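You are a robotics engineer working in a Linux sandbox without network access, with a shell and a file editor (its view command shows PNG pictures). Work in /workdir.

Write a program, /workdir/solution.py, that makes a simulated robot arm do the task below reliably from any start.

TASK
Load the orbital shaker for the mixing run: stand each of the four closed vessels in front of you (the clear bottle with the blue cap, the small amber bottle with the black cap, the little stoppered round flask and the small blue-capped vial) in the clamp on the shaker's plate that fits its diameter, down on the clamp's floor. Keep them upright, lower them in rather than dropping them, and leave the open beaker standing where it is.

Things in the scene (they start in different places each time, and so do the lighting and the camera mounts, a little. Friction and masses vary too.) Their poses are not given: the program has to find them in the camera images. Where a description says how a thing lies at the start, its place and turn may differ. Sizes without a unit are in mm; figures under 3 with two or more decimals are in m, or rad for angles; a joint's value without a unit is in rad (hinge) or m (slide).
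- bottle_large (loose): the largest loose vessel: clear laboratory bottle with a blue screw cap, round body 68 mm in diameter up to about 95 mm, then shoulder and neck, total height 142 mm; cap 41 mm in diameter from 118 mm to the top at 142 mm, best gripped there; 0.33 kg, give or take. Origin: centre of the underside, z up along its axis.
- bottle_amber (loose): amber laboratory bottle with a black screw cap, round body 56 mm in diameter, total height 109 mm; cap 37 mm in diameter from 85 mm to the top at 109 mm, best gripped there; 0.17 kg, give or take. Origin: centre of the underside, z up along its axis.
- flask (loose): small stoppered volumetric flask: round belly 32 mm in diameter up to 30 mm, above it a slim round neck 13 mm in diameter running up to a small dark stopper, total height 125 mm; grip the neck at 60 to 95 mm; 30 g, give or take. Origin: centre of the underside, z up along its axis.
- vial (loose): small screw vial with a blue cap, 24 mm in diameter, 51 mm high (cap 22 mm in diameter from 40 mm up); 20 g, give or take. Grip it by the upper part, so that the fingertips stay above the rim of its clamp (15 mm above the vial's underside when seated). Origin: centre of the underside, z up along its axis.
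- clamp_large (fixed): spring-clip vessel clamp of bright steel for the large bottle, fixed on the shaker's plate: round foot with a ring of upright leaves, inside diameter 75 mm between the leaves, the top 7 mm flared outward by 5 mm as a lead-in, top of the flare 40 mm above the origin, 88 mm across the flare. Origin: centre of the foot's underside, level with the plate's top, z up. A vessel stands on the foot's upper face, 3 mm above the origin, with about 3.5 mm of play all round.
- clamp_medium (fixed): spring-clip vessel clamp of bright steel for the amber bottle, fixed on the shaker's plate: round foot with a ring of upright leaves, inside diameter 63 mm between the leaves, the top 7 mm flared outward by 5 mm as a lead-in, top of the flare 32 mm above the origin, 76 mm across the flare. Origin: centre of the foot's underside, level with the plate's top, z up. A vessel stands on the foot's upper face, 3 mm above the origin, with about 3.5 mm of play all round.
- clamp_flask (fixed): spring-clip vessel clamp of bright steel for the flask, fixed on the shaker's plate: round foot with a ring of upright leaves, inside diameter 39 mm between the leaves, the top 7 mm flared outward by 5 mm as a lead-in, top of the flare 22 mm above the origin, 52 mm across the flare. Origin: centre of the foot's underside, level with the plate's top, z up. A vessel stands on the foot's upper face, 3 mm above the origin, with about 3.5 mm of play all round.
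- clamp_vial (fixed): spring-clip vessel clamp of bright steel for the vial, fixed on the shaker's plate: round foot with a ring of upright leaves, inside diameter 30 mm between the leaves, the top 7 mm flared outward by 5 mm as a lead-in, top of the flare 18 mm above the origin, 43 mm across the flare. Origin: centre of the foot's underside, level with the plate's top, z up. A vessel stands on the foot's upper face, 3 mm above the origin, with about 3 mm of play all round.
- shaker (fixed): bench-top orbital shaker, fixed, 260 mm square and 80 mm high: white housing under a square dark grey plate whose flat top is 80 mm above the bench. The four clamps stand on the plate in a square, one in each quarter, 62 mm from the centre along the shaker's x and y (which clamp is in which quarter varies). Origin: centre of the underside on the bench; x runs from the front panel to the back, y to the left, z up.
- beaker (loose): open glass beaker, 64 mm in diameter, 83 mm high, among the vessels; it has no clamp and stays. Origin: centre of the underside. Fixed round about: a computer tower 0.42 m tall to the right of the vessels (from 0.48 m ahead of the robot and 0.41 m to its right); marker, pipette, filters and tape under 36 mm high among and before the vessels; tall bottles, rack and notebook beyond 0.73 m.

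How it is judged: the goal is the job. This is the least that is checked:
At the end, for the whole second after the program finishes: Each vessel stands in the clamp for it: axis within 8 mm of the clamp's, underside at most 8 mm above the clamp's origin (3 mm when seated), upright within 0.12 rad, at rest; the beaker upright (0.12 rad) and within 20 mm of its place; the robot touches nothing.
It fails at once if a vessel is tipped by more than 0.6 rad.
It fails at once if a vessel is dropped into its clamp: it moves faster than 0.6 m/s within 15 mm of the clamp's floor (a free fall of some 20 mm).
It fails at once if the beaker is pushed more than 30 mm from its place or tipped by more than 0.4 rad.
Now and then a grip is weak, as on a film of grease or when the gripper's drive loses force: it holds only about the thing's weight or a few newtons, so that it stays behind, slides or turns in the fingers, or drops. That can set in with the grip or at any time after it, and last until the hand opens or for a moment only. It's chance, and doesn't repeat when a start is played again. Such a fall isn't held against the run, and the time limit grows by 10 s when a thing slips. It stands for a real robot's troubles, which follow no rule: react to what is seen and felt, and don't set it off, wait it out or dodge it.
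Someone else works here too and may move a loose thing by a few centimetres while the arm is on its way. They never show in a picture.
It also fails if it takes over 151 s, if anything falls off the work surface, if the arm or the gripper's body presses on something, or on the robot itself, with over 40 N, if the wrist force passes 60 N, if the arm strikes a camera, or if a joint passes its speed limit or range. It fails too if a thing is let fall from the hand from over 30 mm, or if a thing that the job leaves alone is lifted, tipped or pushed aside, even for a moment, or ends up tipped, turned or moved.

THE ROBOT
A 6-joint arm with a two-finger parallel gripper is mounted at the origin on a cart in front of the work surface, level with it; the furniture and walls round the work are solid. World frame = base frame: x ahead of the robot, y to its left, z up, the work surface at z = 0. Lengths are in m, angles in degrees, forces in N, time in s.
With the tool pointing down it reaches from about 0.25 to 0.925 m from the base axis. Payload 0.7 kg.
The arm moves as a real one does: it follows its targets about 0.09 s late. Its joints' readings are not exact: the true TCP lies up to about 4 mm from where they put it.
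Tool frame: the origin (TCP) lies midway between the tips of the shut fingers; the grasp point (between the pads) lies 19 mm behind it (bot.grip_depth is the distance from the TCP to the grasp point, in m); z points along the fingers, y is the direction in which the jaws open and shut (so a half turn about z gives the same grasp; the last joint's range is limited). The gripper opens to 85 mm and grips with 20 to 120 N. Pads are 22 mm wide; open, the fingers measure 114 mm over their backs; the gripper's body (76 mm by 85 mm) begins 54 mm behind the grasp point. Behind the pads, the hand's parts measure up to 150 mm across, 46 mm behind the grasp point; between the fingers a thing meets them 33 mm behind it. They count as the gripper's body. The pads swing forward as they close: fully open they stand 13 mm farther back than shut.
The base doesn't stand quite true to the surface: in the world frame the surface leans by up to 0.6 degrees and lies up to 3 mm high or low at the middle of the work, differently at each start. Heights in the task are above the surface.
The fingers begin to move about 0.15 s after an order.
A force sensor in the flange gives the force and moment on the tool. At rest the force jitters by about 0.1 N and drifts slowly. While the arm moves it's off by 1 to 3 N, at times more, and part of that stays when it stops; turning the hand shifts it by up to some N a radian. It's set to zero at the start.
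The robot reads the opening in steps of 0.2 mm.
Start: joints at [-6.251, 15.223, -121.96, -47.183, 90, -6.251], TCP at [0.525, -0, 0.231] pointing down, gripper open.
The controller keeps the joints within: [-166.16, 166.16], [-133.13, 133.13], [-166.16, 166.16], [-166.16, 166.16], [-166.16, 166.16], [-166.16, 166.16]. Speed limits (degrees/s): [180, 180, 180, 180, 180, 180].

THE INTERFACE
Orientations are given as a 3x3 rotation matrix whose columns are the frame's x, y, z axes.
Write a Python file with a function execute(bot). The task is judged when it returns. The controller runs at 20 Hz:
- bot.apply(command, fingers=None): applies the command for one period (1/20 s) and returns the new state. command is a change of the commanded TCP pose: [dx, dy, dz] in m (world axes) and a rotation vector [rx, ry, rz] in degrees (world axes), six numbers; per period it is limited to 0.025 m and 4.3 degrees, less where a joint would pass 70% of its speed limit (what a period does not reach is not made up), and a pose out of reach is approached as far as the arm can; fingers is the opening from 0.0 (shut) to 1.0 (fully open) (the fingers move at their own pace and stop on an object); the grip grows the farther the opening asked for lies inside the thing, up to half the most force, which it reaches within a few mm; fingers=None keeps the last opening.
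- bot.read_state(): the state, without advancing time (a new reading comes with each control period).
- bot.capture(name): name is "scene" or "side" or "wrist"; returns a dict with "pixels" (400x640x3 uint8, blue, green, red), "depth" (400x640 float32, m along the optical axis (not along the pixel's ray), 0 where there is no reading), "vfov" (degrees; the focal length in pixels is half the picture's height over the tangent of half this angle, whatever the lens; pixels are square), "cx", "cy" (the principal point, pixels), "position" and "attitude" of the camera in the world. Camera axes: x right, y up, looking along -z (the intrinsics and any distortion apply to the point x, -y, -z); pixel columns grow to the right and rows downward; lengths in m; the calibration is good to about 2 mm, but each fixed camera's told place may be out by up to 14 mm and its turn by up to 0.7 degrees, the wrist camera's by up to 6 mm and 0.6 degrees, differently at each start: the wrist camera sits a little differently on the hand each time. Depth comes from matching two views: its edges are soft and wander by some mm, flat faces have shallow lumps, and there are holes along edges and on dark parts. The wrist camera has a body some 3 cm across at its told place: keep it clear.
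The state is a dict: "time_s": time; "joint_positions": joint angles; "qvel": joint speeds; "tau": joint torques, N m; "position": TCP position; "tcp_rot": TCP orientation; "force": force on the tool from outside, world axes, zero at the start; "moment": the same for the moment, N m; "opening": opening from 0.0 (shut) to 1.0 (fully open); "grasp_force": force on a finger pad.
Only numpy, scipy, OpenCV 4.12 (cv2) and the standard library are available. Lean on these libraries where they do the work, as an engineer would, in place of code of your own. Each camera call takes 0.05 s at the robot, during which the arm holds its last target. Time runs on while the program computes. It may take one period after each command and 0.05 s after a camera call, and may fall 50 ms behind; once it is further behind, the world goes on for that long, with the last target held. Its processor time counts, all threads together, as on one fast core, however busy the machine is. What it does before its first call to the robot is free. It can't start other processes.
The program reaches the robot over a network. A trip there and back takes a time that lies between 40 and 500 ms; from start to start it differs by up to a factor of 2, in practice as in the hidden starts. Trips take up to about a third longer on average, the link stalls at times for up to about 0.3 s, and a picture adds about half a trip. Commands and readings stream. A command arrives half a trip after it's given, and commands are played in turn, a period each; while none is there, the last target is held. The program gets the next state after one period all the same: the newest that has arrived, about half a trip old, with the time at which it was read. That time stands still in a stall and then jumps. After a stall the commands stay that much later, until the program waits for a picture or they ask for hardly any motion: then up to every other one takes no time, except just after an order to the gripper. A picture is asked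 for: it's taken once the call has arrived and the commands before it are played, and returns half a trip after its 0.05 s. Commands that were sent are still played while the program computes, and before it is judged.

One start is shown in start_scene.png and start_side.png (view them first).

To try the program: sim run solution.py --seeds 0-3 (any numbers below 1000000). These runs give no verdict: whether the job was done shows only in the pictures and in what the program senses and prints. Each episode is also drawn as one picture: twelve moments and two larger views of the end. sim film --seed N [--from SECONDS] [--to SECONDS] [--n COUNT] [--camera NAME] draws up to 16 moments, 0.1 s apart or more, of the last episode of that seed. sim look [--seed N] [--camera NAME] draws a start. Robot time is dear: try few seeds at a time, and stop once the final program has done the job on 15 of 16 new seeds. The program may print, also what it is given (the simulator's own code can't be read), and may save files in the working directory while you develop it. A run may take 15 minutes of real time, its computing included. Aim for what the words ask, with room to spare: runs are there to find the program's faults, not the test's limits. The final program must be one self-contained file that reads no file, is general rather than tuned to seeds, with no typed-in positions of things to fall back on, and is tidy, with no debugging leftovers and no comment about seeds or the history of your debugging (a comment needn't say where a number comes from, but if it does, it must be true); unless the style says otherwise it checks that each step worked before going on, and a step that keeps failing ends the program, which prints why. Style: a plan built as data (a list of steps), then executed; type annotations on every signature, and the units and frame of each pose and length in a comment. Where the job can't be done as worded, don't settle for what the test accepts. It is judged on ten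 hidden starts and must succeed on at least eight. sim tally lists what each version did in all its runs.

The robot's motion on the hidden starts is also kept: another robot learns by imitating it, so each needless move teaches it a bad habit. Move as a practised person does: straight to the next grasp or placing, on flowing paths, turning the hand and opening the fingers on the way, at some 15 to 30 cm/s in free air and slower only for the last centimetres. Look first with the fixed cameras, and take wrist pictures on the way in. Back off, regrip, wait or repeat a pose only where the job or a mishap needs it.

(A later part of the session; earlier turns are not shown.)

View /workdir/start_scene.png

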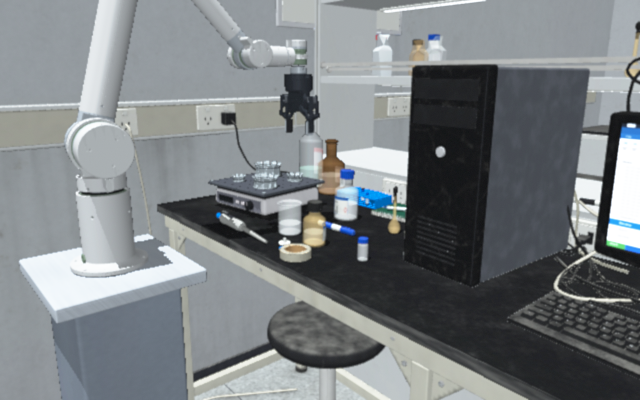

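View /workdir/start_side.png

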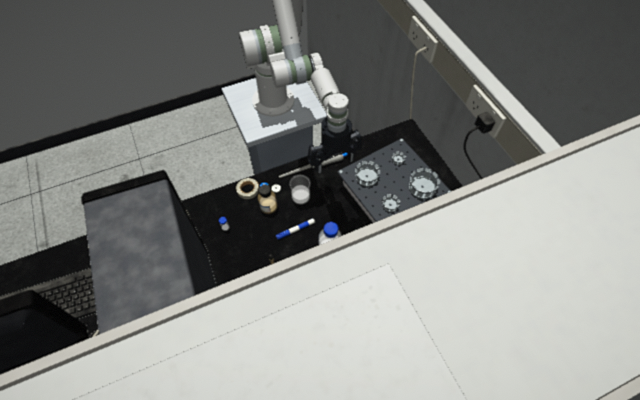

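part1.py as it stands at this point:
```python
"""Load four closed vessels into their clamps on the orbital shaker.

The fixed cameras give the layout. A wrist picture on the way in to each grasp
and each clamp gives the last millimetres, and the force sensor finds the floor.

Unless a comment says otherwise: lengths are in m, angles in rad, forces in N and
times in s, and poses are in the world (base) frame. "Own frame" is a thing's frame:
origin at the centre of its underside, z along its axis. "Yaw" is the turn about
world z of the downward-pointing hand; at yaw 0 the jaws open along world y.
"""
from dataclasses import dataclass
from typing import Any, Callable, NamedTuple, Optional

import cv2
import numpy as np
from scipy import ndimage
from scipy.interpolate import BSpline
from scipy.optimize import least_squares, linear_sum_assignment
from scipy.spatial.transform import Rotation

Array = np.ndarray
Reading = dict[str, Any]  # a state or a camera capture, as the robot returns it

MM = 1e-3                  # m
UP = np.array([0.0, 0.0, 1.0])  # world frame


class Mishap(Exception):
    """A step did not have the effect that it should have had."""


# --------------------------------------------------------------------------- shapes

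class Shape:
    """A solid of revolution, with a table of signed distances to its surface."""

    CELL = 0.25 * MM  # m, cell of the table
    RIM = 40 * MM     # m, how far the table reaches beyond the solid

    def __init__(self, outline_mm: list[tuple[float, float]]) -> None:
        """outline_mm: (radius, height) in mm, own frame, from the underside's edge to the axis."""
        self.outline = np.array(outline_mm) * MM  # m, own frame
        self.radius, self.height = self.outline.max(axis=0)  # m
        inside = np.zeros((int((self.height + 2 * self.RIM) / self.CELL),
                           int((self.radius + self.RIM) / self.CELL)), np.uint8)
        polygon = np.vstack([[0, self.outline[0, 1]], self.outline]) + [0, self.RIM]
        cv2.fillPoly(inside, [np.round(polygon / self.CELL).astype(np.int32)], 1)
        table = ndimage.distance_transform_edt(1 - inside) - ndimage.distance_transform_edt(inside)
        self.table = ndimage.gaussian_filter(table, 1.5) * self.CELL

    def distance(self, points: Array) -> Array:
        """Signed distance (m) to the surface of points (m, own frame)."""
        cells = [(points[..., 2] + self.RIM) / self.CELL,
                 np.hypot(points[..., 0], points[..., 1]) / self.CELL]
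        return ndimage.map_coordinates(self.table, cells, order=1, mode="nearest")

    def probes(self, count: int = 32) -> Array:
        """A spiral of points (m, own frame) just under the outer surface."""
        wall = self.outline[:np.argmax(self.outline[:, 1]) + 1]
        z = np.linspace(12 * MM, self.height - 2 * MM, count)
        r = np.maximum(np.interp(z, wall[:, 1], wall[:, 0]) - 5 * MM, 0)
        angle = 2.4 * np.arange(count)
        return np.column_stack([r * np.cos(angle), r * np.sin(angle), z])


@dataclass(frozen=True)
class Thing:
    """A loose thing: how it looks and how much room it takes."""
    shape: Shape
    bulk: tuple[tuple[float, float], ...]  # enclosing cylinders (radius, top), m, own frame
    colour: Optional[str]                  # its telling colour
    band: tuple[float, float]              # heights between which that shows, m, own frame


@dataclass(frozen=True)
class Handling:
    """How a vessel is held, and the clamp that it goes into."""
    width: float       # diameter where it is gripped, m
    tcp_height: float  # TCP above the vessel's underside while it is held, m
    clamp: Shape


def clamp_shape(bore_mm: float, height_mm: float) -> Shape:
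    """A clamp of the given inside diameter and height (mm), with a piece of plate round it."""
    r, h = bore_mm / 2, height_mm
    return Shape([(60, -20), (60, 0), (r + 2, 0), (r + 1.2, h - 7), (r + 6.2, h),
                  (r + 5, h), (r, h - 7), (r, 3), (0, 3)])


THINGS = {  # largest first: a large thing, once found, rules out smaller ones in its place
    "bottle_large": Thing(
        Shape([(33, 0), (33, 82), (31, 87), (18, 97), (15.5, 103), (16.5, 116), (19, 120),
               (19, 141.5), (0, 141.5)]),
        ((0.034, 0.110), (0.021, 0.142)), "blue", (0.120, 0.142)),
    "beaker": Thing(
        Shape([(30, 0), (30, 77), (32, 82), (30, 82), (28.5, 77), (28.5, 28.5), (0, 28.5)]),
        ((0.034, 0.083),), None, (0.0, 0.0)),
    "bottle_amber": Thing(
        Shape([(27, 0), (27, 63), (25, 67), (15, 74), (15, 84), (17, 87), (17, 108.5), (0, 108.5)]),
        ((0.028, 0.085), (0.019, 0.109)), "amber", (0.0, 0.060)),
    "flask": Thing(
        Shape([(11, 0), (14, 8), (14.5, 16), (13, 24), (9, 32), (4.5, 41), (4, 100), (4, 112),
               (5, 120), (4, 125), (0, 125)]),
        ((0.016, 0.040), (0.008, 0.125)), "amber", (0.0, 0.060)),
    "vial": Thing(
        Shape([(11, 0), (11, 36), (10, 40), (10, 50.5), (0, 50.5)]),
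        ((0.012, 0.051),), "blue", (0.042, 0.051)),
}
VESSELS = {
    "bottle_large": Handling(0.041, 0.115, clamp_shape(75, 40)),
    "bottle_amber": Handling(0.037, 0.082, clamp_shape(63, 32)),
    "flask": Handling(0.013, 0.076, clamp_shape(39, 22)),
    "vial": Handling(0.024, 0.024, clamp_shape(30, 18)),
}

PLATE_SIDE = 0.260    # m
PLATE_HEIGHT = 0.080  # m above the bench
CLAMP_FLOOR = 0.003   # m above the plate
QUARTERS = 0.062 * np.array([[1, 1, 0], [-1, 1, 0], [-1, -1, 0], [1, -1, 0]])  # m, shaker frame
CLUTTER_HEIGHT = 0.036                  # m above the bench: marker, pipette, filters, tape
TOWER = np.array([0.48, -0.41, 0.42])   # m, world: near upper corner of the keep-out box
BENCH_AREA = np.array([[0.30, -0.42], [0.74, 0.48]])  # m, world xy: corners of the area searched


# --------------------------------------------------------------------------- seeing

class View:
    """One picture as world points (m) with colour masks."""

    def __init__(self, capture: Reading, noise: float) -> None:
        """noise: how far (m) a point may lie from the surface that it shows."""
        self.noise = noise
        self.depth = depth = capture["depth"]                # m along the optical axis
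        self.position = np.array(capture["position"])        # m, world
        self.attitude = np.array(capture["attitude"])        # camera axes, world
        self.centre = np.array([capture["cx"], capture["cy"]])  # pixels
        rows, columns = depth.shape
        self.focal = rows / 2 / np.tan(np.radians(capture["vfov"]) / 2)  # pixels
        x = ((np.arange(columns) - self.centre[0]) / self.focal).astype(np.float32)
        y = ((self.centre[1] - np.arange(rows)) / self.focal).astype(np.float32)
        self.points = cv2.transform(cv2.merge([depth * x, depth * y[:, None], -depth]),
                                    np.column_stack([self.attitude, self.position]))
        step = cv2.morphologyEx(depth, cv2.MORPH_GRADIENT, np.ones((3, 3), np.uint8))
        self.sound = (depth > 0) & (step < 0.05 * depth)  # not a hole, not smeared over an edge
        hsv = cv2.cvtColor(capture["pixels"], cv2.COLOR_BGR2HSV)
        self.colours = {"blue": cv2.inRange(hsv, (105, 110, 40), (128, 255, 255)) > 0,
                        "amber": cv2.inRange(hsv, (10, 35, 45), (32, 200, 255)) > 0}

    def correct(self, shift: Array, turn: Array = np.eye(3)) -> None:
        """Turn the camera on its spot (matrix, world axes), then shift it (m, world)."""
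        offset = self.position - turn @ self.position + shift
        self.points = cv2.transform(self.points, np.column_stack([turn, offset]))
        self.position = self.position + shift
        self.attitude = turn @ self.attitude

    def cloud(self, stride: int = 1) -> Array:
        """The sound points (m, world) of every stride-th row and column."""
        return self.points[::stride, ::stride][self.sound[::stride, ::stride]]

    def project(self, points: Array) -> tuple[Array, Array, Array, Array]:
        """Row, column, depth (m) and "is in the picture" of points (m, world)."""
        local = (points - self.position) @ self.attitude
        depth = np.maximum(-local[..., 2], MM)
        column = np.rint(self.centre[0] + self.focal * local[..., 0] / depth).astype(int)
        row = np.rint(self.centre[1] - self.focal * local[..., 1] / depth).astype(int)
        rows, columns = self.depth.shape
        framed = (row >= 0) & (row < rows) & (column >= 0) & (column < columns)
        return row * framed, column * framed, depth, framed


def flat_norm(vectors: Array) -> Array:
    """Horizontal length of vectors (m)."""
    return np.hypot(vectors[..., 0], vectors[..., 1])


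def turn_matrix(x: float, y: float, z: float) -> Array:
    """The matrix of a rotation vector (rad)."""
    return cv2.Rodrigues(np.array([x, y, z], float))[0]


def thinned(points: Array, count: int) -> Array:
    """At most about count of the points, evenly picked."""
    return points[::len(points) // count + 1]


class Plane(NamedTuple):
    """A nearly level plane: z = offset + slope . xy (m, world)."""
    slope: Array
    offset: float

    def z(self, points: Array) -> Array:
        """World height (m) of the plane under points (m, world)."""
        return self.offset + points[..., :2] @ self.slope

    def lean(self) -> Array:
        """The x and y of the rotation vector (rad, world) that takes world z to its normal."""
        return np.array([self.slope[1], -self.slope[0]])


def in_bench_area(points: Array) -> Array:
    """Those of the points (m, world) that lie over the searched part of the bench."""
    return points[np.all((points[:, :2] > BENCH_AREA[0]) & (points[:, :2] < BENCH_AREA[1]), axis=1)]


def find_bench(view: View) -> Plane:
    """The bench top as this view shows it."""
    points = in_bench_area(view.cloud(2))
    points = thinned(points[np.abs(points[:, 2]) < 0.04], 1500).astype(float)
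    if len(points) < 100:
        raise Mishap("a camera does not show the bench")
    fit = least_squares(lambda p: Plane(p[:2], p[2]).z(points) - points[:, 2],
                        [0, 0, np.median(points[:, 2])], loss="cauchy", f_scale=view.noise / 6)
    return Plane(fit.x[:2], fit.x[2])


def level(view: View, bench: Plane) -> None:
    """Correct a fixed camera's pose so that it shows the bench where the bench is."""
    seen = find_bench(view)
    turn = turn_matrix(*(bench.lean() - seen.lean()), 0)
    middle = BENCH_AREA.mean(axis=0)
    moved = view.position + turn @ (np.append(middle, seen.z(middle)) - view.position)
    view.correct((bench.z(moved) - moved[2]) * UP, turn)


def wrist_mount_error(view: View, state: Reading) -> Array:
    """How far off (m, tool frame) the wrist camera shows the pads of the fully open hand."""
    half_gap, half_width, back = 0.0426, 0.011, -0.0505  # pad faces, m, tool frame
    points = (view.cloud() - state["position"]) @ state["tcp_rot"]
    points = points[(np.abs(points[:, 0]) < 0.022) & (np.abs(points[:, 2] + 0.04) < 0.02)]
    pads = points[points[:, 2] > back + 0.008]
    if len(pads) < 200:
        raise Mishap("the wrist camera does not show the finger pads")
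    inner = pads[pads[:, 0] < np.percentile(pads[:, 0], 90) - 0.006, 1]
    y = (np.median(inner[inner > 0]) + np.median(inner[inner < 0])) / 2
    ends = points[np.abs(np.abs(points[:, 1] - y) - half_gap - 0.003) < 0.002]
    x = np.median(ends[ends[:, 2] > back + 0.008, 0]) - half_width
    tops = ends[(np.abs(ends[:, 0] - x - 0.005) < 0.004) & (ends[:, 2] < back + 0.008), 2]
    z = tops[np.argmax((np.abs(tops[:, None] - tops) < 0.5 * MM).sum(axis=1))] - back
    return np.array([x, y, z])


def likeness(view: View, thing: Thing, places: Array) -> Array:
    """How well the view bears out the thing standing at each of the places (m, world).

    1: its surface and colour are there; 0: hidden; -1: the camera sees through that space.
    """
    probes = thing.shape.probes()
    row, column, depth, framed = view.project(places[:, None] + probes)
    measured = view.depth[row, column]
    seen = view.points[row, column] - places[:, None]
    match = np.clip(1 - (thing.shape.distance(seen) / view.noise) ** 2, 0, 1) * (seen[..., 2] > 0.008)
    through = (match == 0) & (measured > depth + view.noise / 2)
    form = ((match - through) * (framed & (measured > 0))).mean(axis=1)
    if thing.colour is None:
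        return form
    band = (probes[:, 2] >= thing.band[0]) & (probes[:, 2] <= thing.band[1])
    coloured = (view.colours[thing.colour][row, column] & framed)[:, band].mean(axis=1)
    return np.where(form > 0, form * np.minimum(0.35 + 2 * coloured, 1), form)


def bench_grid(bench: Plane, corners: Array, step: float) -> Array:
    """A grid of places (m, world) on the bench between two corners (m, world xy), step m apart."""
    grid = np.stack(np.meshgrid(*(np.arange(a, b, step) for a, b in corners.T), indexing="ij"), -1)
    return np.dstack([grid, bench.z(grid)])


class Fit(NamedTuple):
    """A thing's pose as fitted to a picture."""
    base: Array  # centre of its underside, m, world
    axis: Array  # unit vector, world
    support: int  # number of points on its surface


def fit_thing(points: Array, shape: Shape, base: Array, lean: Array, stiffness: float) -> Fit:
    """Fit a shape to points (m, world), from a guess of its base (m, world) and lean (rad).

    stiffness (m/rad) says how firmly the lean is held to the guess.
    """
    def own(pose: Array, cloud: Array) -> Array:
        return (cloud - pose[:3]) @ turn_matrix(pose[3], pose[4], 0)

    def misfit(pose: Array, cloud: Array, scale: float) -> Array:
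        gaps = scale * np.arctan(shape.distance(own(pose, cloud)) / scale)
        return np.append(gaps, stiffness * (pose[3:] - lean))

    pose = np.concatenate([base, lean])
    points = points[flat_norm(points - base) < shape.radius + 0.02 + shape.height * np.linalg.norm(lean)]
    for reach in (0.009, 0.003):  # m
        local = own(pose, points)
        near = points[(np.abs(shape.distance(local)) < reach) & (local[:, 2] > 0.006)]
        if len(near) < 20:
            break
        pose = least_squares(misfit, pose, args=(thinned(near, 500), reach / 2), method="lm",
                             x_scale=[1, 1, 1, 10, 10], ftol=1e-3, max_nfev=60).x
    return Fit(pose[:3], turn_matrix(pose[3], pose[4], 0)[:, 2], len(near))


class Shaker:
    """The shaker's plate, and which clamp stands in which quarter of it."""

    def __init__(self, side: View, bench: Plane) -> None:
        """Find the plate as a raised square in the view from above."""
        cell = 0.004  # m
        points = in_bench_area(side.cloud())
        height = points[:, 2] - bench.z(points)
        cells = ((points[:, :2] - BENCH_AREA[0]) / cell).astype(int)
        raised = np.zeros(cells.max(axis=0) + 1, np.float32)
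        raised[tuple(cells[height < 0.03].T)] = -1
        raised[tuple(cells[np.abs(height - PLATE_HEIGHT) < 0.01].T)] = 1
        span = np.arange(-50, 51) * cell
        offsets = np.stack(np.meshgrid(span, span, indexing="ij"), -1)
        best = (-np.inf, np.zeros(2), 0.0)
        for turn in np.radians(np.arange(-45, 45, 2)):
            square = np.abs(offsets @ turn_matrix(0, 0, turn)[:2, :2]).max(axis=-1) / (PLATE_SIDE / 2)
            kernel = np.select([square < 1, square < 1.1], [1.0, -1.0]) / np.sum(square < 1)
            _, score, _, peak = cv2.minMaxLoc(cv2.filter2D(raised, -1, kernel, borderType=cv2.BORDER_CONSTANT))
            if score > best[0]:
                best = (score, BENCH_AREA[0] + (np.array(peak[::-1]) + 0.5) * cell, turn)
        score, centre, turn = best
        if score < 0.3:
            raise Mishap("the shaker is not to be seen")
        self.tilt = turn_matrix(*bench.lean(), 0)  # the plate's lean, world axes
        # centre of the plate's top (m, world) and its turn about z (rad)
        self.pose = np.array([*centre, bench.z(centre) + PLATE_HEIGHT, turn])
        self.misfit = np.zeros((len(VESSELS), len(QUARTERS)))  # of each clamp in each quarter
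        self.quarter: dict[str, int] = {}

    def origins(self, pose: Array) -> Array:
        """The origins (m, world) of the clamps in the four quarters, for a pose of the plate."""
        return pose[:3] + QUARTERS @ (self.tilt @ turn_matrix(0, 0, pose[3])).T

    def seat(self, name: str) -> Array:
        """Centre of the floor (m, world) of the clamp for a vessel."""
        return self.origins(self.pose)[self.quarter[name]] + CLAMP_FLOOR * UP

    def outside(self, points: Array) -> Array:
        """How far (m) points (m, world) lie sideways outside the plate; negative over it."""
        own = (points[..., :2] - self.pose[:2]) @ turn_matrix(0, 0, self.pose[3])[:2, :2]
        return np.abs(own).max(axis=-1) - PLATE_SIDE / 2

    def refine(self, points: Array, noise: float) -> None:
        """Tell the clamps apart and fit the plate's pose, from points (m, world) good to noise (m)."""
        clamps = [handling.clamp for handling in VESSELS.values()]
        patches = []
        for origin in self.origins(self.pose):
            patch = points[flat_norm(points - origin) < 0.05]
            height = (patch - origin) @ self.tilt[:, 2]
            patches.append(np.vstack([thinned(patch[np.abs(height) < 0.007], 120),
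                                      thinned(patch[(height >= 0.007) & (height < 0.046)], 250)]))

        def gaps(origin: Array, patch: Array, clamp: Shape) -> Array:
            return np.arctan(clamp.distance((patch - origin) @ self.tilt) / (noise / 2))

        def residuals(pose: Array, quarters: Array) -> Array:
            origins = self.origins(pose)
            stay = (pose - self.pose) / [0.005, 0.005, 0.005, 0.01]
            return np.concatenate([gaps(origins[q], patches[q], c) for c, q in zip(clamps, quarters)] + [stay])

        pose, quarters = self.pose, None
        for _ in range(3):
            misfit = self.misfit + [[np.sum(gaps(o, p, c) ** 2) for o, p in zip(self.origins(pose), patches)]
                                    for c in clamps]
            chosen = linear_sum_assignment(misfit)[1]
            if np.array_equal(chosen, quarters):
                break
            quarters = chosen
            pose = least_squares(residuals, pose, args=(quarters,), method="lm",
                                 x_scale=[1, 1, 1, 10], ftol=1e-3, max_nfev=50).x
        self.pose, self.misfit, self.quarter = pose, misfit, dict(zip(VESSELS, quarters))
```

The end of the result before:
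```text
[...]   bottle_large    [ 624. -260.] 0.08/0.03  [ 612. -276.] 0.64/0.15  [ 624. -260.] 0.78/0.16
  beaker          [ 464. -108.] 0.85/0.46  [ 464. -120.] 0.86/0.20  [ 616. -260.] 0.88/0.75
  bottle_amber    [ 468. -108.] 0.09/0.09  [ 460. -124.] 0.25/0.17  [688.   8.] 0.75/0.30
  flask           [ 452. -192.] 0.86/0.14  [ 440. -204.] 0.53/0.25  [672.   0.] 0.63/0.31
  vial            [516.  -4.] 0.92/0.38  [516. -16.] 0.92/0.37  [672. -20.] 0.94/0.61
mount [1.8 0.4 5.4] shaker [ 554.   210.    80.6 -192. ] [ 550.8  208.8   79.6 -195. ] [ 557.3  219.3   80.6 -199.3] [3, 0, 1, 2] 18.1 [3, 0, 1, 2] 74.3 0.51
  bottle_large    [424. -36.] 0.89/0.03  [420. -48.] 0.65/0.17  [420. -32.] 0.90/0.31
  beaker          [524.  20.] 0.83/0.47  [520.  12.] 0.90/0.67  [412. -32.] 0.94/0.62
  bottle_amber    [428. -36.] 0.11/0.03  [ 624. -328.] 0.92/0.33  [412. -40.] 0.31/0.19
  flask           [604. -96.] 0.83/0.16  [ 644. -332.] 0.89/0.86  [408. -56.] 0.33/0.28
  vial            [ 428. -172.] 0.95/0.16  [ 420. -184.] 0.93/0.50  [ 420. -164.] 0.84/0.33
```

```bash
cd /workdir; cat > part2.py <<'E'


class Scene:
    """What is known about where things are, kept up to date from the pictures."""

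    def __init__(self, bot: Any) -> None:
        """Survey the bench with all three cameras, the hand open and at rest."""
        self.bot = bot
        state = bot.read_state()
        wrist = View(bot.capture("wrist"), WRIST_NOISE)
        error = state["tcp_rot"] @ wrist_mount_error(wrist, state)
        self.mount_error = error @ wrist.attitude                               # m, camera frame
        wrist.correct(-error)
        self.tcp_offset = (state["position"] - wrist.position) @ wrist.attitude  # m, camera frame
        self.bench = find_bench(wrist)
        side, scene = self.fixed_views()
        self.shaker = Shaker(side, self.bench)
        self.shaker.refine(side.cloud(), side.noise)
        from_side = self.shaker.pose[:3]
        for noise in (side.noise, wrist.noise):
            self.shaker.refine(wrist.cloud(2), noise)
        side.correct((self.shaker.pose[:3] - from_side) * [1, 1, 0])
        self.places: dict[str, Array] = {}  # centre of each thing's underside, m, world
        self.loaded: set[str] = set()
        self.search([wrist, side, scene])
        self.clutter = self.find_clutter(side)

    def fixed_views(self) -> list[View]:
        """Fresh pictures from the side and scene cameras."""
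        views = [View(self.bot.capture(name), FIXED_NOISE) for name in ("side", "scene")]
        for view in views:
            level(view, self.bench)
        return views

    def wrist_view(self) -> tuple[View, Array]:
        """A fresh wrist picture, and the TCP (m, world) at the moment it was taken."""
        capture = self.bot.capture("wrist")
        position = capture["position"] - capture["attitude"] @ self.mount_error
        view = View({**capture, "position": position}, WRIST_NOISE)
        return view, view.position + view.attitude @ self.tcp_offset

    def vacant(self, name: str, places: Array) -> Array:
        """Which of the places (m, world) on the bench have room for the thing."""
        radius = THINGS[name].shape.radius
        free = (self.shaker.outside(places) > radius - 0.01) & (tower_gap(places) > radius)
        for other, place in self.places.items():
            if other != name:
                free &= flat_norm(places - place) > radius + THINGS[other].shape.radius + 0.005
        return free

    def search(self, views: list[View]) -> None:
        """Look all over the bench for each thing whose place is unknown; best view first."""
        step = 0.004  # m
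        grid = bench_grid(self.bench, BENCH_AREA, step)
        for name, thing in THINGS.items():
            if name in self.places:
                continue
            free = self.vacant(name, grid)
            maps = np.zeros((len(views), *free.shape))
            for scores, view in zip(maps, views):
                scores[free] = likeness(view, thing, grid[free])
            spread = [ndimage.maximum_filter(np.where(free, m, -1), 2 * int(1.7 * v.noise / step) + 1)
                      for m, v in zip(maps, views)]
            total = np.where(free, np.sum(spread, axis=0), -1)
            peak = np.unravel_index(total.argmax(), total.shape)
            near = flat_norm(grid - grid[peak]) < 0.025
            clear = [m[near] for m in maps if m[near].max() > LIKE_ENOUGH]
            if total[peak] > LIKE_ENOUGH and clear:
                self.places[name] = grid[near][clear[0].argmax()]

    def track(self, view: View, name: str) -> bool:
        """Find a thing again within some centimetres of its last place; say if it was seen."""
        place = self.places[name]
        for reach, enough in ((0.016, 0.7), (0.072, LIKE_ENOUGH)):  # m, likeness
            grid = bench_grid(self.bench, place[:2] + np.array([[-reach], [reach]]), 0.004)
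            grid = grid[self.vacant(name, grid)]
            scores = likeness(view, THINGS[name], grid)
            if scores.max(initial=0) > enough:
                self.places[name] = grid[scores.argmax()]
                return True
        return False

    def find_clutter(self, view: View) -> Array:
        """Low things on the bench as columns (x, y, radius, top), m, world."""
        cell = 0.012  # m
        points = in_bench_area(view.cloud())
        height = points[:, 2] - self.bench.z(points)
        keep = (height > 0.017) & (height < CLUTTER_HEIGHT)
        keep &= (self.shaker.outside(points) > 0.02) & (tower_gap(points) > 0.02)
        for name, place in self.places.items():
            keep &= flat_norm(points - place) > THINGS[name].shape.radius + 0.025
        spots = np.unique(np.round(points[keep, :2] / cell), axis=0) * cell
        return np.column_stack([spots, np.full(len(spots), cell / 2), self.bench.z(spots) + CLUTTER_HEIGHT])

    def room(self, parts: Array, xy: Array, yaw: Array, ignore: Optional[str]) -> tuple[Array, Array]:
        """Set the hand's parts against all obstacles, for each TCP xy (m, world) and yaw (rad).

        Gives, by pose, part and obstacle, the sideways gap (m) and the TCP height (m, world)
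        above which the part passes over the obstacle.
        """
        columns = np.vstack([self.clutter]
                            + [[*place[:2], radius, place[2] + top] for name, place in self.places.items()
                               if name != ignore for radius, top in THINGS[name].bulk])
        spots = xy[:, None] + np.einsum("nij,pj->npi", Rotation.from_rotvec(yaw[:, None] * UP)
                                        .as_matrix()[:, :2, :2], parts[:, :2])
        gaps = np.dstack([flat_norm(spots[:, :, None] - columns[:, :2]) - columns[:, 2],
                          self.shaker.outside(spots), tower_gap(spots)]
                         + [flat_norm(spots - self.shaker.seat(name)[:2]) - handling.rim
                            for name, handling in VESSELS.items()])
        plate = self.shaker.pose[2]
        tops = np.concatenate([columns[:, 3], [plate, TOWER[2]],
                               [plate + handling.clamp.height for handling in VESSELS.values()]])
        return gaps - parts[:, 2, None], np.broadcast_to(tops - parts[:, 3, None], gaps.shape)

    def best_yaw(self, name: str, base: Array, present: float) -> tuple[float, float]:
        """The yaw (rad) for the open hand round a vessel standing at base (m, world), and the
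        sideways room (m) that it leaves: enough room, with little turning from the present yaw.
        """
        yaws = np.append(present, np.radians(np.arange(-100, 101, 5)))
        gaps, heights = self.room(hand_parts(VESSELS[name].width + JAW_PLAY),
                                  np.tile(base[:2], (len(yaws), 1)), yaws, name)
        room = np.where(heights > base[2] + VESSELS[name].tcp_height - 0.004, gaps, 1).min(axis=(1, 2))
        best = np.argmax(np.minimum(room, AMPLE_ROOM) - 0.004 * np.abs(yaws - present) - 0.002 * np.abs(yaws))
        return yaws[best], room[best]


# --------------------------------------------------------------------------- moving

def tower_gap(points: Array) -> Array:
    """How far (m) points (m, world) lie sideways from the computer tower."""
    return np.hypot(np.maximum(TOWER[0] - points[..., 0], 0), np.maximum(points[..., 1] - TOWER[1], 0))


def hand_parts(opening: float, load: Optional[str] = None) -> Array:
    """The hand at an opening (m), and its load, as upright cylinders.

    Rows are (x, y, radius, underside), m, from the TCP in world axes at yaw 0.
    """
    parts = [(0, 0, 0.045, 0.070), (0.074, 0, 0.022, 0.120)]  # body, camera
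    for side in (-1, 1):  # pad, knuckle, linkage
        parts += [(0, side * (opening / 2 + 0.005), 0.013, 0),
                  (0, side * (opening / 2 + 0.015), 0.019, 0.040), (0, side * 0.051, 0.022, 0.062)]
    if load:
        parts.append((0, 0, THINGS[load].bulk[0][0], -VESSELS[load].tcp_height))
    return np.array(parts)


def smoothstep(x: Array) -> Array:
    """Ease from 0 to 1 as x goes from 0 to 1."""
    x = np.clip(x, 0, 1)
    return x * x * (3 - 2 * x)


def arch(start: Array, end: Array, floor: Array) -> tuple[Array, Array]:
    """The shortest rounded up-over-down path between two TCP positions (m, world).

    floor: the least TCP height (m, world) at even steps along the way.
    Returns, point by point, the share of the way across and the height (m, world).
    """
    span = flat_norm(end - start)
    rises = np.arange(0, 0.30, 0.015)
    first, second = (z.ravel() for z in np.meshgrid(start[2] + rises, end[2] + min(0.15 * span, 0.03) + rises))
    controls = np.array([np.maximum(first - BEND, start[2]), first, second, np.maximum(second - BEND, end[2])])
    basis = BSpline([0, 0, 0, 0.5, 1, 1, 1], np.eye(4), 2)(np.linspace(0, 1, 80))
    share = np.concatenate([np.zeros(20), basis @ [0, 0, 1, 1], np.ones(20)])
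    heights = np.vstack([np.linspace(start[2], controls[0], 20), basis @ controls,
                         np.linspace(controls[3], end[2], 20)])
    away = np.minimum(share, 1 - share) * span > 1.5 * MM
    lack = (np.interp(share, np.linspace(0, 1, len(floor)), floor)[:, None] - heights)[away].max(axis=0, initial=0)
    length = np.hypot(span * np.diff(share)[:, None], np.diff(heights, axis=0)).sum(axis=0)
    return share, heights[:, np.argmin(length + 50 * lack)]


def timed(path: Array, limits: Array) -> Array:
    """Resample a path, one row a period, from rest to rest under speed limits (m/s) point by point.

    Rows are TCP x, y, z (m, world), yaw (rad) and finger opening (m).
    """
    scaled = path[:, :4] * [1, 1, 1, FREE_SPEED / YAW_SPEED]
    distinct = np.append(True, np.linalg.norm(np.diff(scaled, axis=0), axis=1) > 1e-7)
    if distinct.sum() < 3:
        return path[-1:]
    path, scaled, limits = path[distinct], scaled[distinct], limits[distinct]
    s = np.append(0, np.cumsum(np.linalg.norm(np.diff(scaled, axis=0), axis=1)))
    curvature = np.linalg.norm(np.gradient(np.gradient(scaled, s, axis=0), s, axis=0), axis=1)
    squared = np.minimum(limits ** 2, 1.5 * ACCELERATION / np.maximum(curvature, 1e-6))
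    squared[[0, -1]] = 0
    speed = np.sqrt((squared + 2 * ACCELERATION * np.abs(s[:, None] - s)).min(axis=1))
    t = np.append(0, np.cumsum(2 * np.diff(s) / (speed[1:] + speed[:-1])))
    ticks = np.linspace(0, t[-1], int(np.ceil(t[-1] / PERIOD)) + 1)[1:]
    return np.column_stack([np.interp(ticks, t, column) for column in path.T])


class Arm:
    """The robot, with the pose and opening that it was last told."""

    def __init__(self, bot: Any) -> None:
        self.bot = bot
        self.state: Reading = bot.read_state()
        self.position = np.array(self.state["position"])  # TCP, m, world
        self.yaw = 0.0               # rad
        self.opening = FULL_OPENING  # m

    @property
    def gap(self) -> float:
        """The measured opening, m."""
        return self.state["opening"] * FULL_OPENING

    def command(self, position: Array, yaw: float, opening: float) -> None:
        """One period towards a TCP position (m, world), yaw (rad) and opening (m)."""
        fingers = None if opening == self.opening else float(np.clip(opening / FULL_OPENING, 0, 1))
        self.state = self.bot.apply([*(position - self.position), 0, 0, np.degrees(yaw - self.yaw)], fingers)
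        self.position, self.yaw, self.opening = np.array(position), yaw, opening

    def follow(self, path: Array, limits: Array, stop: Callable[[], bool]) -> bool:
        """Follow a path (as for timed) unless stop says otherwise; say if its end was reached."""
        for row in timed(path, limits):
            self.command(row[:3], row[3], row[4])
            if stop():
                return False
        return True

    def glide(self, goal: Array, speed: float, stop: Callable[[], bool] = bool,
              yaw: Optional[float] = None, aligned: float = 0.0, creep: float = 0.0) -> bool:
        """Go up or down to a TCP position (m, world) at a speed (m/s); say if it was reached.

        Any sideways shift and turn to yaw (rad) are over when `aligned` (m) of height is left,
        and the last `creep` (m) are covered slowly enough to feel a touch.
        """
        way = goal - self.position
        share = np.linspace(0, 1, 100)
        left = np.abs(way[2]) * (1 - share)
        across = smoothstep(share / max(1 - aligned / max(left[0], MM), 0.2))
        path = np.column_stack([self.position[:2] + across[:, None] * way[:2], self.position[2] + share * way[2],
                                self.yaw + across * (0 if yaw is None else yaw - self.yaw),
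                                np.full(len(share), self.opening)])
        return self.follow(path, np.where(left < creep, TOUCH_SPEED, speed), stop)

    def set_fingers(self, opening: float, done: Callable[[], bool]) -> bool:
        """Order an opening (m) and stay until done says so; say if that happened in time."""
        for _ in range(int(FINGER_TIME / PERIOD)):
            self.command(self.position, self.yaw, opening)
            if done():
                return True
        return False

    def pushed(self, force: float) -> Callable[[], bool]:
        """A test for an upward push on the hand that is more than force (N) above the present one."""
        before = self.state["force"][2]
        return lambda: self.state["force"][2] - before > force


# --------------------------------------------------------------------------- the job

class Step(NamedTuple):
    """One line of the plan."""
    action: str
    vessel: str


class Loader:
    """Carries out the steps of the plan. Each raises Mishap if it did not work."""

    def __init__(self, bot: Any) -> None:
        self.scene = Scene(bot)
        self.arm = Arm(bot)
        self.held: Optional[str] = None
        self.grip_gap = 0.0       # measured opening on the held vessel, m
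        self.hang = np.zeros(3)   # from the TCP to the held vessel's underside, m, world axes

    def travel(self, goal: Array, yaw: float, opening: float, stop: Callable[[], bool] = bool) -> bool:
        """Arch over everything to a TCP position (m, world), taking on yaw (rad) and opening (m)."""
        arm = self.arm
        parts = hand_parts(max(arm.gap, opening), self.held)
        steps = np.linspace(0, 1, 50)
        xy = arm.position[:2] + steps[:, None] * (goal - arm.position)[:2]
        gaps, heights = self.scene.room(parts, xy, arm.yaw + steps * (yaw - arm.yaw), self.held)
        from_ends = np.minimum(steps, 1 - steps) * flat_norm(goal - arm.position)
        berth = np.minimum(0.008 + from_ends / 2, SIDE_BERTH)[:, None, None]
        floor = np.maximum(np.where(gaps < berth, heights, 0).max(axis=(1, 2)),
                           self.scene.bench.z(xy) + CLUTTER_HEIGHT - parts[:, 3].min())
        share, z = arch(arm.position, goal, floor + np.minimum(0.004 + from_ends / 2, TOP_BERTH))
        path = np.column_stack([arm.position[:2] + share[:, None] * (goal - arm.position)[:2], z,
                                arm.yaw + share * (yaw - arm.yaw), np.where(share > 0.25, opening, arm.opening)])
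        return arm.follow(path, np.full(len(path), FREE_SPEED), stop)

    def approach(self, name: str) -> None:
        """Come in above the vessel and measure where it stands."""
        scene, shape = self.scene, THINGS[name].shape
        if name not in scene.places:
            raise Mishap("it is not to be seen")
        place = scene.places[name]
        yaw, _ = scene.best_yaw(name, place, self.arm.yaw)
        self.travel(place + max(shape.height + HOVER, LOWEST_HOVER) * UP, yaw, VESSELS[name].width + JAW_PLAY)
        view, _ = scene.wrist_view()
        for other in scene.places.keys() - scene.loaded - {name}:
            if flat_norm(scene.places[other] - place) < 0.16:
                scene.track(view, other)
        if not scene.track(view, name):
            raise Mishap("it is no longer where it was")
        fit = fit_thing(view.cloud(), shape, scene.places[name], scene.bench.lean(), 10)
        print('  seen', name, (fit.base*1e3).round(1), ((fit.base-place)*1e3).round(1), fit.support, np.degrees(yaw), _) #DBG
        scene.places[name] = fit.base

    def grasp(self, name: str) -> None:
        """Lower the fingers round the vessel and close them."""
        arm, handling, place = self.arm, VESSELS[name], self.scene.places[name]
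        yaw, room = self.scene.best_yaw(name, place, arm.yaw)
        if not arm.glide(place + handling.tcp_height * UP, REACH_SPEED, arm.pushed(BUMP_FORCE), yaw,
                         aligned=THINGS[name].shape.height - handling.tcp_height):
            raise Mishap("the fingers met something on the way down")
        arm.set_fingers(handling.width - SQUEEZE, lambda: arm.state["grasp_force"] > FIRM_GRIP)
        print('  grip', arm.gap, arm.state["grasp_force"]) #DBG
        if abs(arm.gap - handling.width) > 0.004:
            raise Mishap("it is not between the fingers")
        self.held, self.grip_gap, self.hang = name, arm.gap, -handling.tcp_height * UP

    def carry(self, name: str) -> None:
        """Take the vessel to just above its clamp, and measure both there."""
        arm, scene, handling = self.arm, self.scene, VESSELS[name]
        seat = scene.shaker.seat(name)
        yaw, _ = scene.best_yaw(name, seat, arm.yaw)
        if not self.travel(seat + (handling.clamp.height + 0.015) * UP - self.hang, yaw, arm.opening,
                           lambda: arm.gap < self.grip_gap - 0.005):
            raise Mishap("it slipped out of the fingers")
        view, tcp = scene.wrist_view()
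        points = view.cloud(2)
        fit = fit_thing(points, THINGS[name].shape, tcp + self.hang, scene.bench.lean(), 0.3)
        self.hang = fit.base - tcp
        for other, base in [(name, fit.base)] + [(n, scene.places[n]) for n in scene.loaded]:
            points = points[THINGS[other].shape.distance(points - base) > 0.003]
        scene.shaker.refine(points, view.noise)
        print('  held', (self.hang*1e3).round(1), fit.axis.round(3), fit.support, 'seat', ((scene.shaker.seat(name)-seat)*1e3).round(1), 'lag', ((tcp-arm.position)*1e3).round(1)) #DBG

    def seat(self, name: str) -> None:
        """Lower the vessel into its clamp until it stands on the floor."""
        arm = self.arm
        goal = self.scene.shaker.seat(name) - self.hang
        free = arm.glide(goal - 0.003 * UP, INSERT_SPEED, arm.pushed(TOUCH_FORCE),
                  aligned=VESSELS[name].clamp.height, creep=0.006)
        print('  seat', free, ((arm.state["position"]-goal)*1e3).round(1), ((arm.position-goal)*1e3).round(1)) #DBG
        arm.command(np.append(arm.position[:2], arm.state["position"][2]), arm.yaw, arm.opening)

    def release(self, name: str) -> None:
        """Open the fingers off the seated vessel."""
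        arm, width = self.arm, VESSELS[name].width
        if not arm.set_fingers(width + JAW_PLAY, lambda: arm.gap > width + 0.008):
            raise Mishap("the fingers do not open")
        self.held = None
        self.scene.places[name] = self.scene.shaker.seat(name)
        self.scene.loaded.add(name)


def loading_order(scene: Scene) -> list[str]:
    """Far clamps first, so that little is carried over a loaded vessel; crowded vessels last."""
    middle = np.mean(list(scene.places.values()), axis=0)

    def rank(name: str) -> tuple[bool, bool, float]:
        unseen = name not in scene.places
        crowded = unseen or scene.best_yaw(name, scene.places[name], 0.0)[1] < 0.012
        return unseen, crowded, -flat_norm(scene.shaker.seat(name) - middle)

    return sorted(VESSELS, key=rank)


def execute(bot: Any) -> None:
    """Look, plan, and carry out the plan."""
    cv2.setNumThreads(1)
    loader = Loader(bot)
    print({k:(v*1e3).round().tolist() for k,v in loader.scene.places.items()}) #DBG
    plan = [Step(action, name) for name in loading_order(loader.scene)
            for action in ("approach", "grasp", "carry", "seat", "release")]
    for step in plan:
        print(round(loader.arm.state['time_s'],2), step) #DBG
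        getattr(loader, step.action)(step.vessel)
    loader.arm.glide(loader.arm.position + 0.08 * UP, FREE_SPEED)
    loader.scene.wrist_view(); loader.scene.fixed_views()
E
python3 - <<'E'
a=open('part1.py').read()
a=a.replace('''    clamp: Shape

''','''    clamp: Shape

    @property
    def rim(self) -> float:
        """Outer radius of the clamp's flare, m."""
        return self.clamp.outline[np.argmax(self.clamp.outline[:, 1]), 0]

''',1)
a=a.replace('''corners of the area searched
''','''corners of the area searched

WRIST_NOISE = 0.004   # m, how far a wrist camera point may lie from its surface
FIXED_NOISE = 0.011   # m, the same for the fixed cameras
LIKE_ENOUGH = 0.45    # least likeness that counts as seeing a thing

PERIOD = 0.05         # s
FREE_SPEED = 0.28     # m/s in free air
REACH_SPEED = 0.10    # m/s down round a vessel
INSERT_SPEED = 0.06   # m/s down into a clamp
TOUCH_SPEED = 0.012   # m/s while feeling for a floor
YAW_SPEED = 1.2       # rad/s
ACCELERATION = 0.7    # m/s^2
BEND = 0.06           # m, height over which a path bends from rising to crossing
SIDE_BERTH = 0.035    # m, kept beside obstacles in passing
TOP_BERTH = 0.022     # m, kept above obstacles in passing
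AMPLE_ROOM = 0.025    # m beside the hand, beyond which it is not turned for more
HOVER = 0.025         # m, fingertips above a vessel for the wrist picture
LOWEST_HOVER = 0.095  # m above the bench, which keeps the fingertips above the beaker

FULL_OPENING = 0.085  # m
JAW_PLAY = 0.030      # m, opening beyond a vessel's width when passing round it
SQUEEZE = 0.012       # m, opening ordered inside a vessel's width to grip it
FINGER_TIME = 1.5     # s, longest wait for the fingers
FIRM_GRIP = 15.0      # N on a pad
TOUCH_FORCE = 4.0     # N, upward push that means "it stands"
BUMP_FORCE = 7.0      # N, upward push that means "something is in the way"
''')
open('solution.py','w').write(a+open('part2.py').read())
E
cat > mk.sh <<'E'
# builds dev.py = solution.py + recorder
cp solution.py dev.py; cat >> dev.py <<'F'

_execute = execute
def execute(bot):
    import pickle, time, traceback
    log=[]
    class B:
        def apply(s,c,f=None):
            st=bot.apply(c,f); log.append(('a',list(c),f,st)); return st
        def read_state(s):
            st=bot.read_state(); log.append(('r',st)); return st
        def capture(s,n):
            c=bot.capture(n); log.append(('c',n,c,bot.read_state())); return c
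    b=B()
    try: _execute(b)
    except Exception:
        print(traceback.format_exc()[-700:])
        for _ in range(10): b.apply([0]*6)
        for n in('wrist','side','scene'): b.capture(n)
    finally:
        fn='data/r_%d.pkl'%(time.time()*1000%1e8); print(fn); pickle.dump(log,open(fn,'wb'))
F
E
sh mk.sh; time sim run dev.py --seeds 0-2
```

```text
seed 0: ran (13.38 s, 1.39 s of it while the program computed)
  peaks (forces smoothed over 0.04 s; joint_speed as a share of its limit): {'wrist_N': 10.41, 'joint_speed': 0.22}
  printed:
    {'bottle_large': [588.0, -20.0, 0.0], 'beaker': [460.0, 4.0, 1.0], 'bottle_amber': [656.0, -140.0, -2.0], 'flask': [472.0, -84.0, -0.0], 'vial': [432.0, -360.0, -4.0]}
    1.82 Step(action='approach', vessel='bottle_large')
      seen bottle_large [585.8 -19.    1.1] [-2.2  1.   0.9] 10280 0.0 [ 0.58666793 -0.01838777  0.1686527 ]
    2.58 Step(action='grasp', vessel='bottle_large')
      grip 0.041576346604215456 58.469200897961855
    3.88 Step(action='carry', vessel='bottle_large')
      held [   1.2    2.3 -115.1] [-0.015 -0.018  1.   ] 4933 seat [ 2.1 -0.1 -2.9] lag [ 1.2 -1.8  4.7]
    5.83 Step(action='seat', vessel='bottle_large')
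      seat False [1.2 0.3 0.5] [ 0.   0.  -2.7]
    7.55 Step(action='release', vessel='bottle_large')
    7.85 Step(action='approach', vessel='vial')
    Traceback (most recent call last):
      File "/workdir/dev.py", line 791, in execute
        try: _execute(b)
             ~~~~~~~~^^^
      File "/workdir/dev.py", line 775, in execute
        getattr(loader, step.action)(step.vessel)
        ~~~~~~~~~~~~~~~~~~~~~~~~~~~~^^^^^^^^^^^^^
      File "/workdir/dev.py", line 700, in approach
        raise Mishap("it is no longer where it was")
    program.Mishap: it is no longer where it was
    
    data/r_15259870.pkl
seed 1: ran (34.27 s, 1.52 s of it while the program computed)
  peaks (forces smoothed over 0.04 s; joint_speed as a share of its limit): {'wrist_N': 13.21, 'joint_speed': 0.37}
  printed:
    {'bottle_large': [616.0, -276.0, -5.0], 'beaker': [608.0, -40.0, -4.0], 'bottle_amber': [492.0, 36.0, -2.0], 'flask': [476.0, -340.0, -3.0], 'vial': [456.0, -72.0, -2.0]}
    1.81 Step(action='approach', vessel='bottle_large')
      seen bottle_large [ 619.3 -275.6   -2.7] [3.3 0.4 2.2] 9668 0.0 [ 0.61525761 -0.27568272  0.16465781]
    3.31 Step(action='grasp', vessel='bottle_large')
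      grip 0.04322060889929743 30.36580148851499
    4.48 Step(action='carry', vessel='bottle_large')
      held [   0.5    1.6 -115.2] [ 0.008 -0.012  1.   ] 4627 seat [ 2. -2. -1.] lag [-0.9 -0.6  3.3]
    7.33 Step(action='seat', vessel='bottle_large')
      seat False [1.  0.2 0.8] [ 0.   0.  -2.4]
    8.97 Step(action='release', vessel='bottle_large')
    9.27 Step(action='approach', vessel='bottle_amber')
      seen bottle_amber [491.6  31.5  -1.4] [-0.4 -4.5  0.9] 7360 -50.0 [0.49368102 0.03530966 0.13843748]
    11.32 Step(action='grasp', vessel='bottle_amber')
      grip 0.03922740046838407 34.908698851650115
    12.54 Step(action='carry', vessel='bottle_amber')
      held [ -0.3  -1.2 -82.1] [0.011 0.007 1.   ] 3674 seat [ 0.4  0.9 -0. ] lag [ 0.1 -3.3  3.1]
    14.29 Step(action='seat', vessel='bottle_amber')
      seat False [1.2 0.4 0.4] [ 0.   0.  -2.7]
    15.78 Step(action='release', vessel='bottle_amber')
    16.07 Step(action='approach', vessel='flask')
      seen flask [ 483.7 -340.1   -1.3] [-0.3 -0.1  1.9] 1764 65.0 [ 0.48497379 -0.33456069  0.15157872]
    19.57 Step(action='grasp', vessel='flask')
      grip 0.011274941451990633 59.09750606864691
    21.06 Step(action='carry', vessel='flask')
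      held [ -0.9   0.2 -75.1] [0.011 0.003 1.   ] 1066 seat [-0.5 -1.3  0.8] lag [-1.2 -3.5  3.2]
    23.71 Step(action='seat', vessel='flask')
      seat False [0.9 0.6 0.9] [ 0.   0.  -2.3]
    24.99 Step(action='release', vessel='flask')
    25.29 Step(action='approach', vessel='vial')
      seen vial [456.3 -74.4  -0.6] [-3.7  1.6  1.6] 1647 65.0 [ 0.46153994 -0.07577093  0.0991278 ]
    27.29 Step(action='grasp', vessel='vial')
      grip 0.020905620608899295 61.633565085357986
    28.73 Step(action='carry', vessel='vial')
      held [ -0.3   0.6 -23.4] [ 0.014 -0.001  1.   ] 1230 seat [-0.6  0.8  0.1] lag [-1.1 -2.4  3.7]
    30.32 Step(action='seat', vessel='vial')
      seat False [0.9 0.1 1. ] [ 0.   0.  -1.6]
    31.51 Step(action='release', vessel='vial')
    data/r_15286287.pkl
seed 2: ran (13.82 s, 1.33 s of it while the program computed)
  peaks (forces smoothed over 0.04 s; joint_speed as a share of its limit): {'wrist_N': 10.31, 'joint_speed': 0.35}
  printed:
    {'bottle_large': [636.0, -116.0, -1.0], 'beaker': [572.0, -16.0, -1.0], 'bottle_amber': [492.0, 20.0, -0.0], 'flask': [428.0, -44.0, -1.0], 'vial': [460.0, -348.0, -2.0]}
    1.79 Step(action='approach', vessel='bottle_amber')
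      seen bottle_amber [491.3  18.3  -1.1] [-0.7 -1.7 -0.6] 6635 -65.0 [0.49540336 0.01771406 0.13806714]
    3.24 Step(action='grasp', vessel='bottle_amber')
      grip 0.037818032786885246 57.998814505990595
    4.56 Step(action='carry', vessel='bottle_amber')
      held [ -0.   -0.3 -82.3] [ 0.009 -0.018  1.   ] 3299 seat [-0.9  1.7  0.6] lag [-0.1 -2.7  3.4]
    6.41 Step(action='seat', vessel='bottle_amber')
      seat False [ 0.9  0.3 -0.2] [ 0.  0. -3.]
    7.97 Step(action='release', vessel='bottle_amber')
    8.27 Step(action='approach', vessel='vial')
    Traceback (most recent call last):
      File "/workdir/dev.py", line 791, in execute
        try: _execute(b)
             ~~~~~~~~^^^
      File "/workdir/dev.py", line 775, in execute
        getattr(loader, step.action)(step.vessel)
        ~~~~~~~~~~~~~~~~~~~~~~~~~~~~^^^^^^^^^^^^^
      File "/workdir/dev.py", line 700, in approach
        raise Mishap("it is no longer where it was")
    program.Mishap: it is no longer where it was
    
    data/r_15261660.pkl
seed 0 drawn, picture: /workdir/pics/film_9_0.png
seed 1 drawn, picture: /workdir/pics/film_9_1.png
seed 2 drawn, picture: /workdir/pics/film_9_2.png
3 run

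real	0m56.563s
user	0m0.024s
sys	0m0.013s
```

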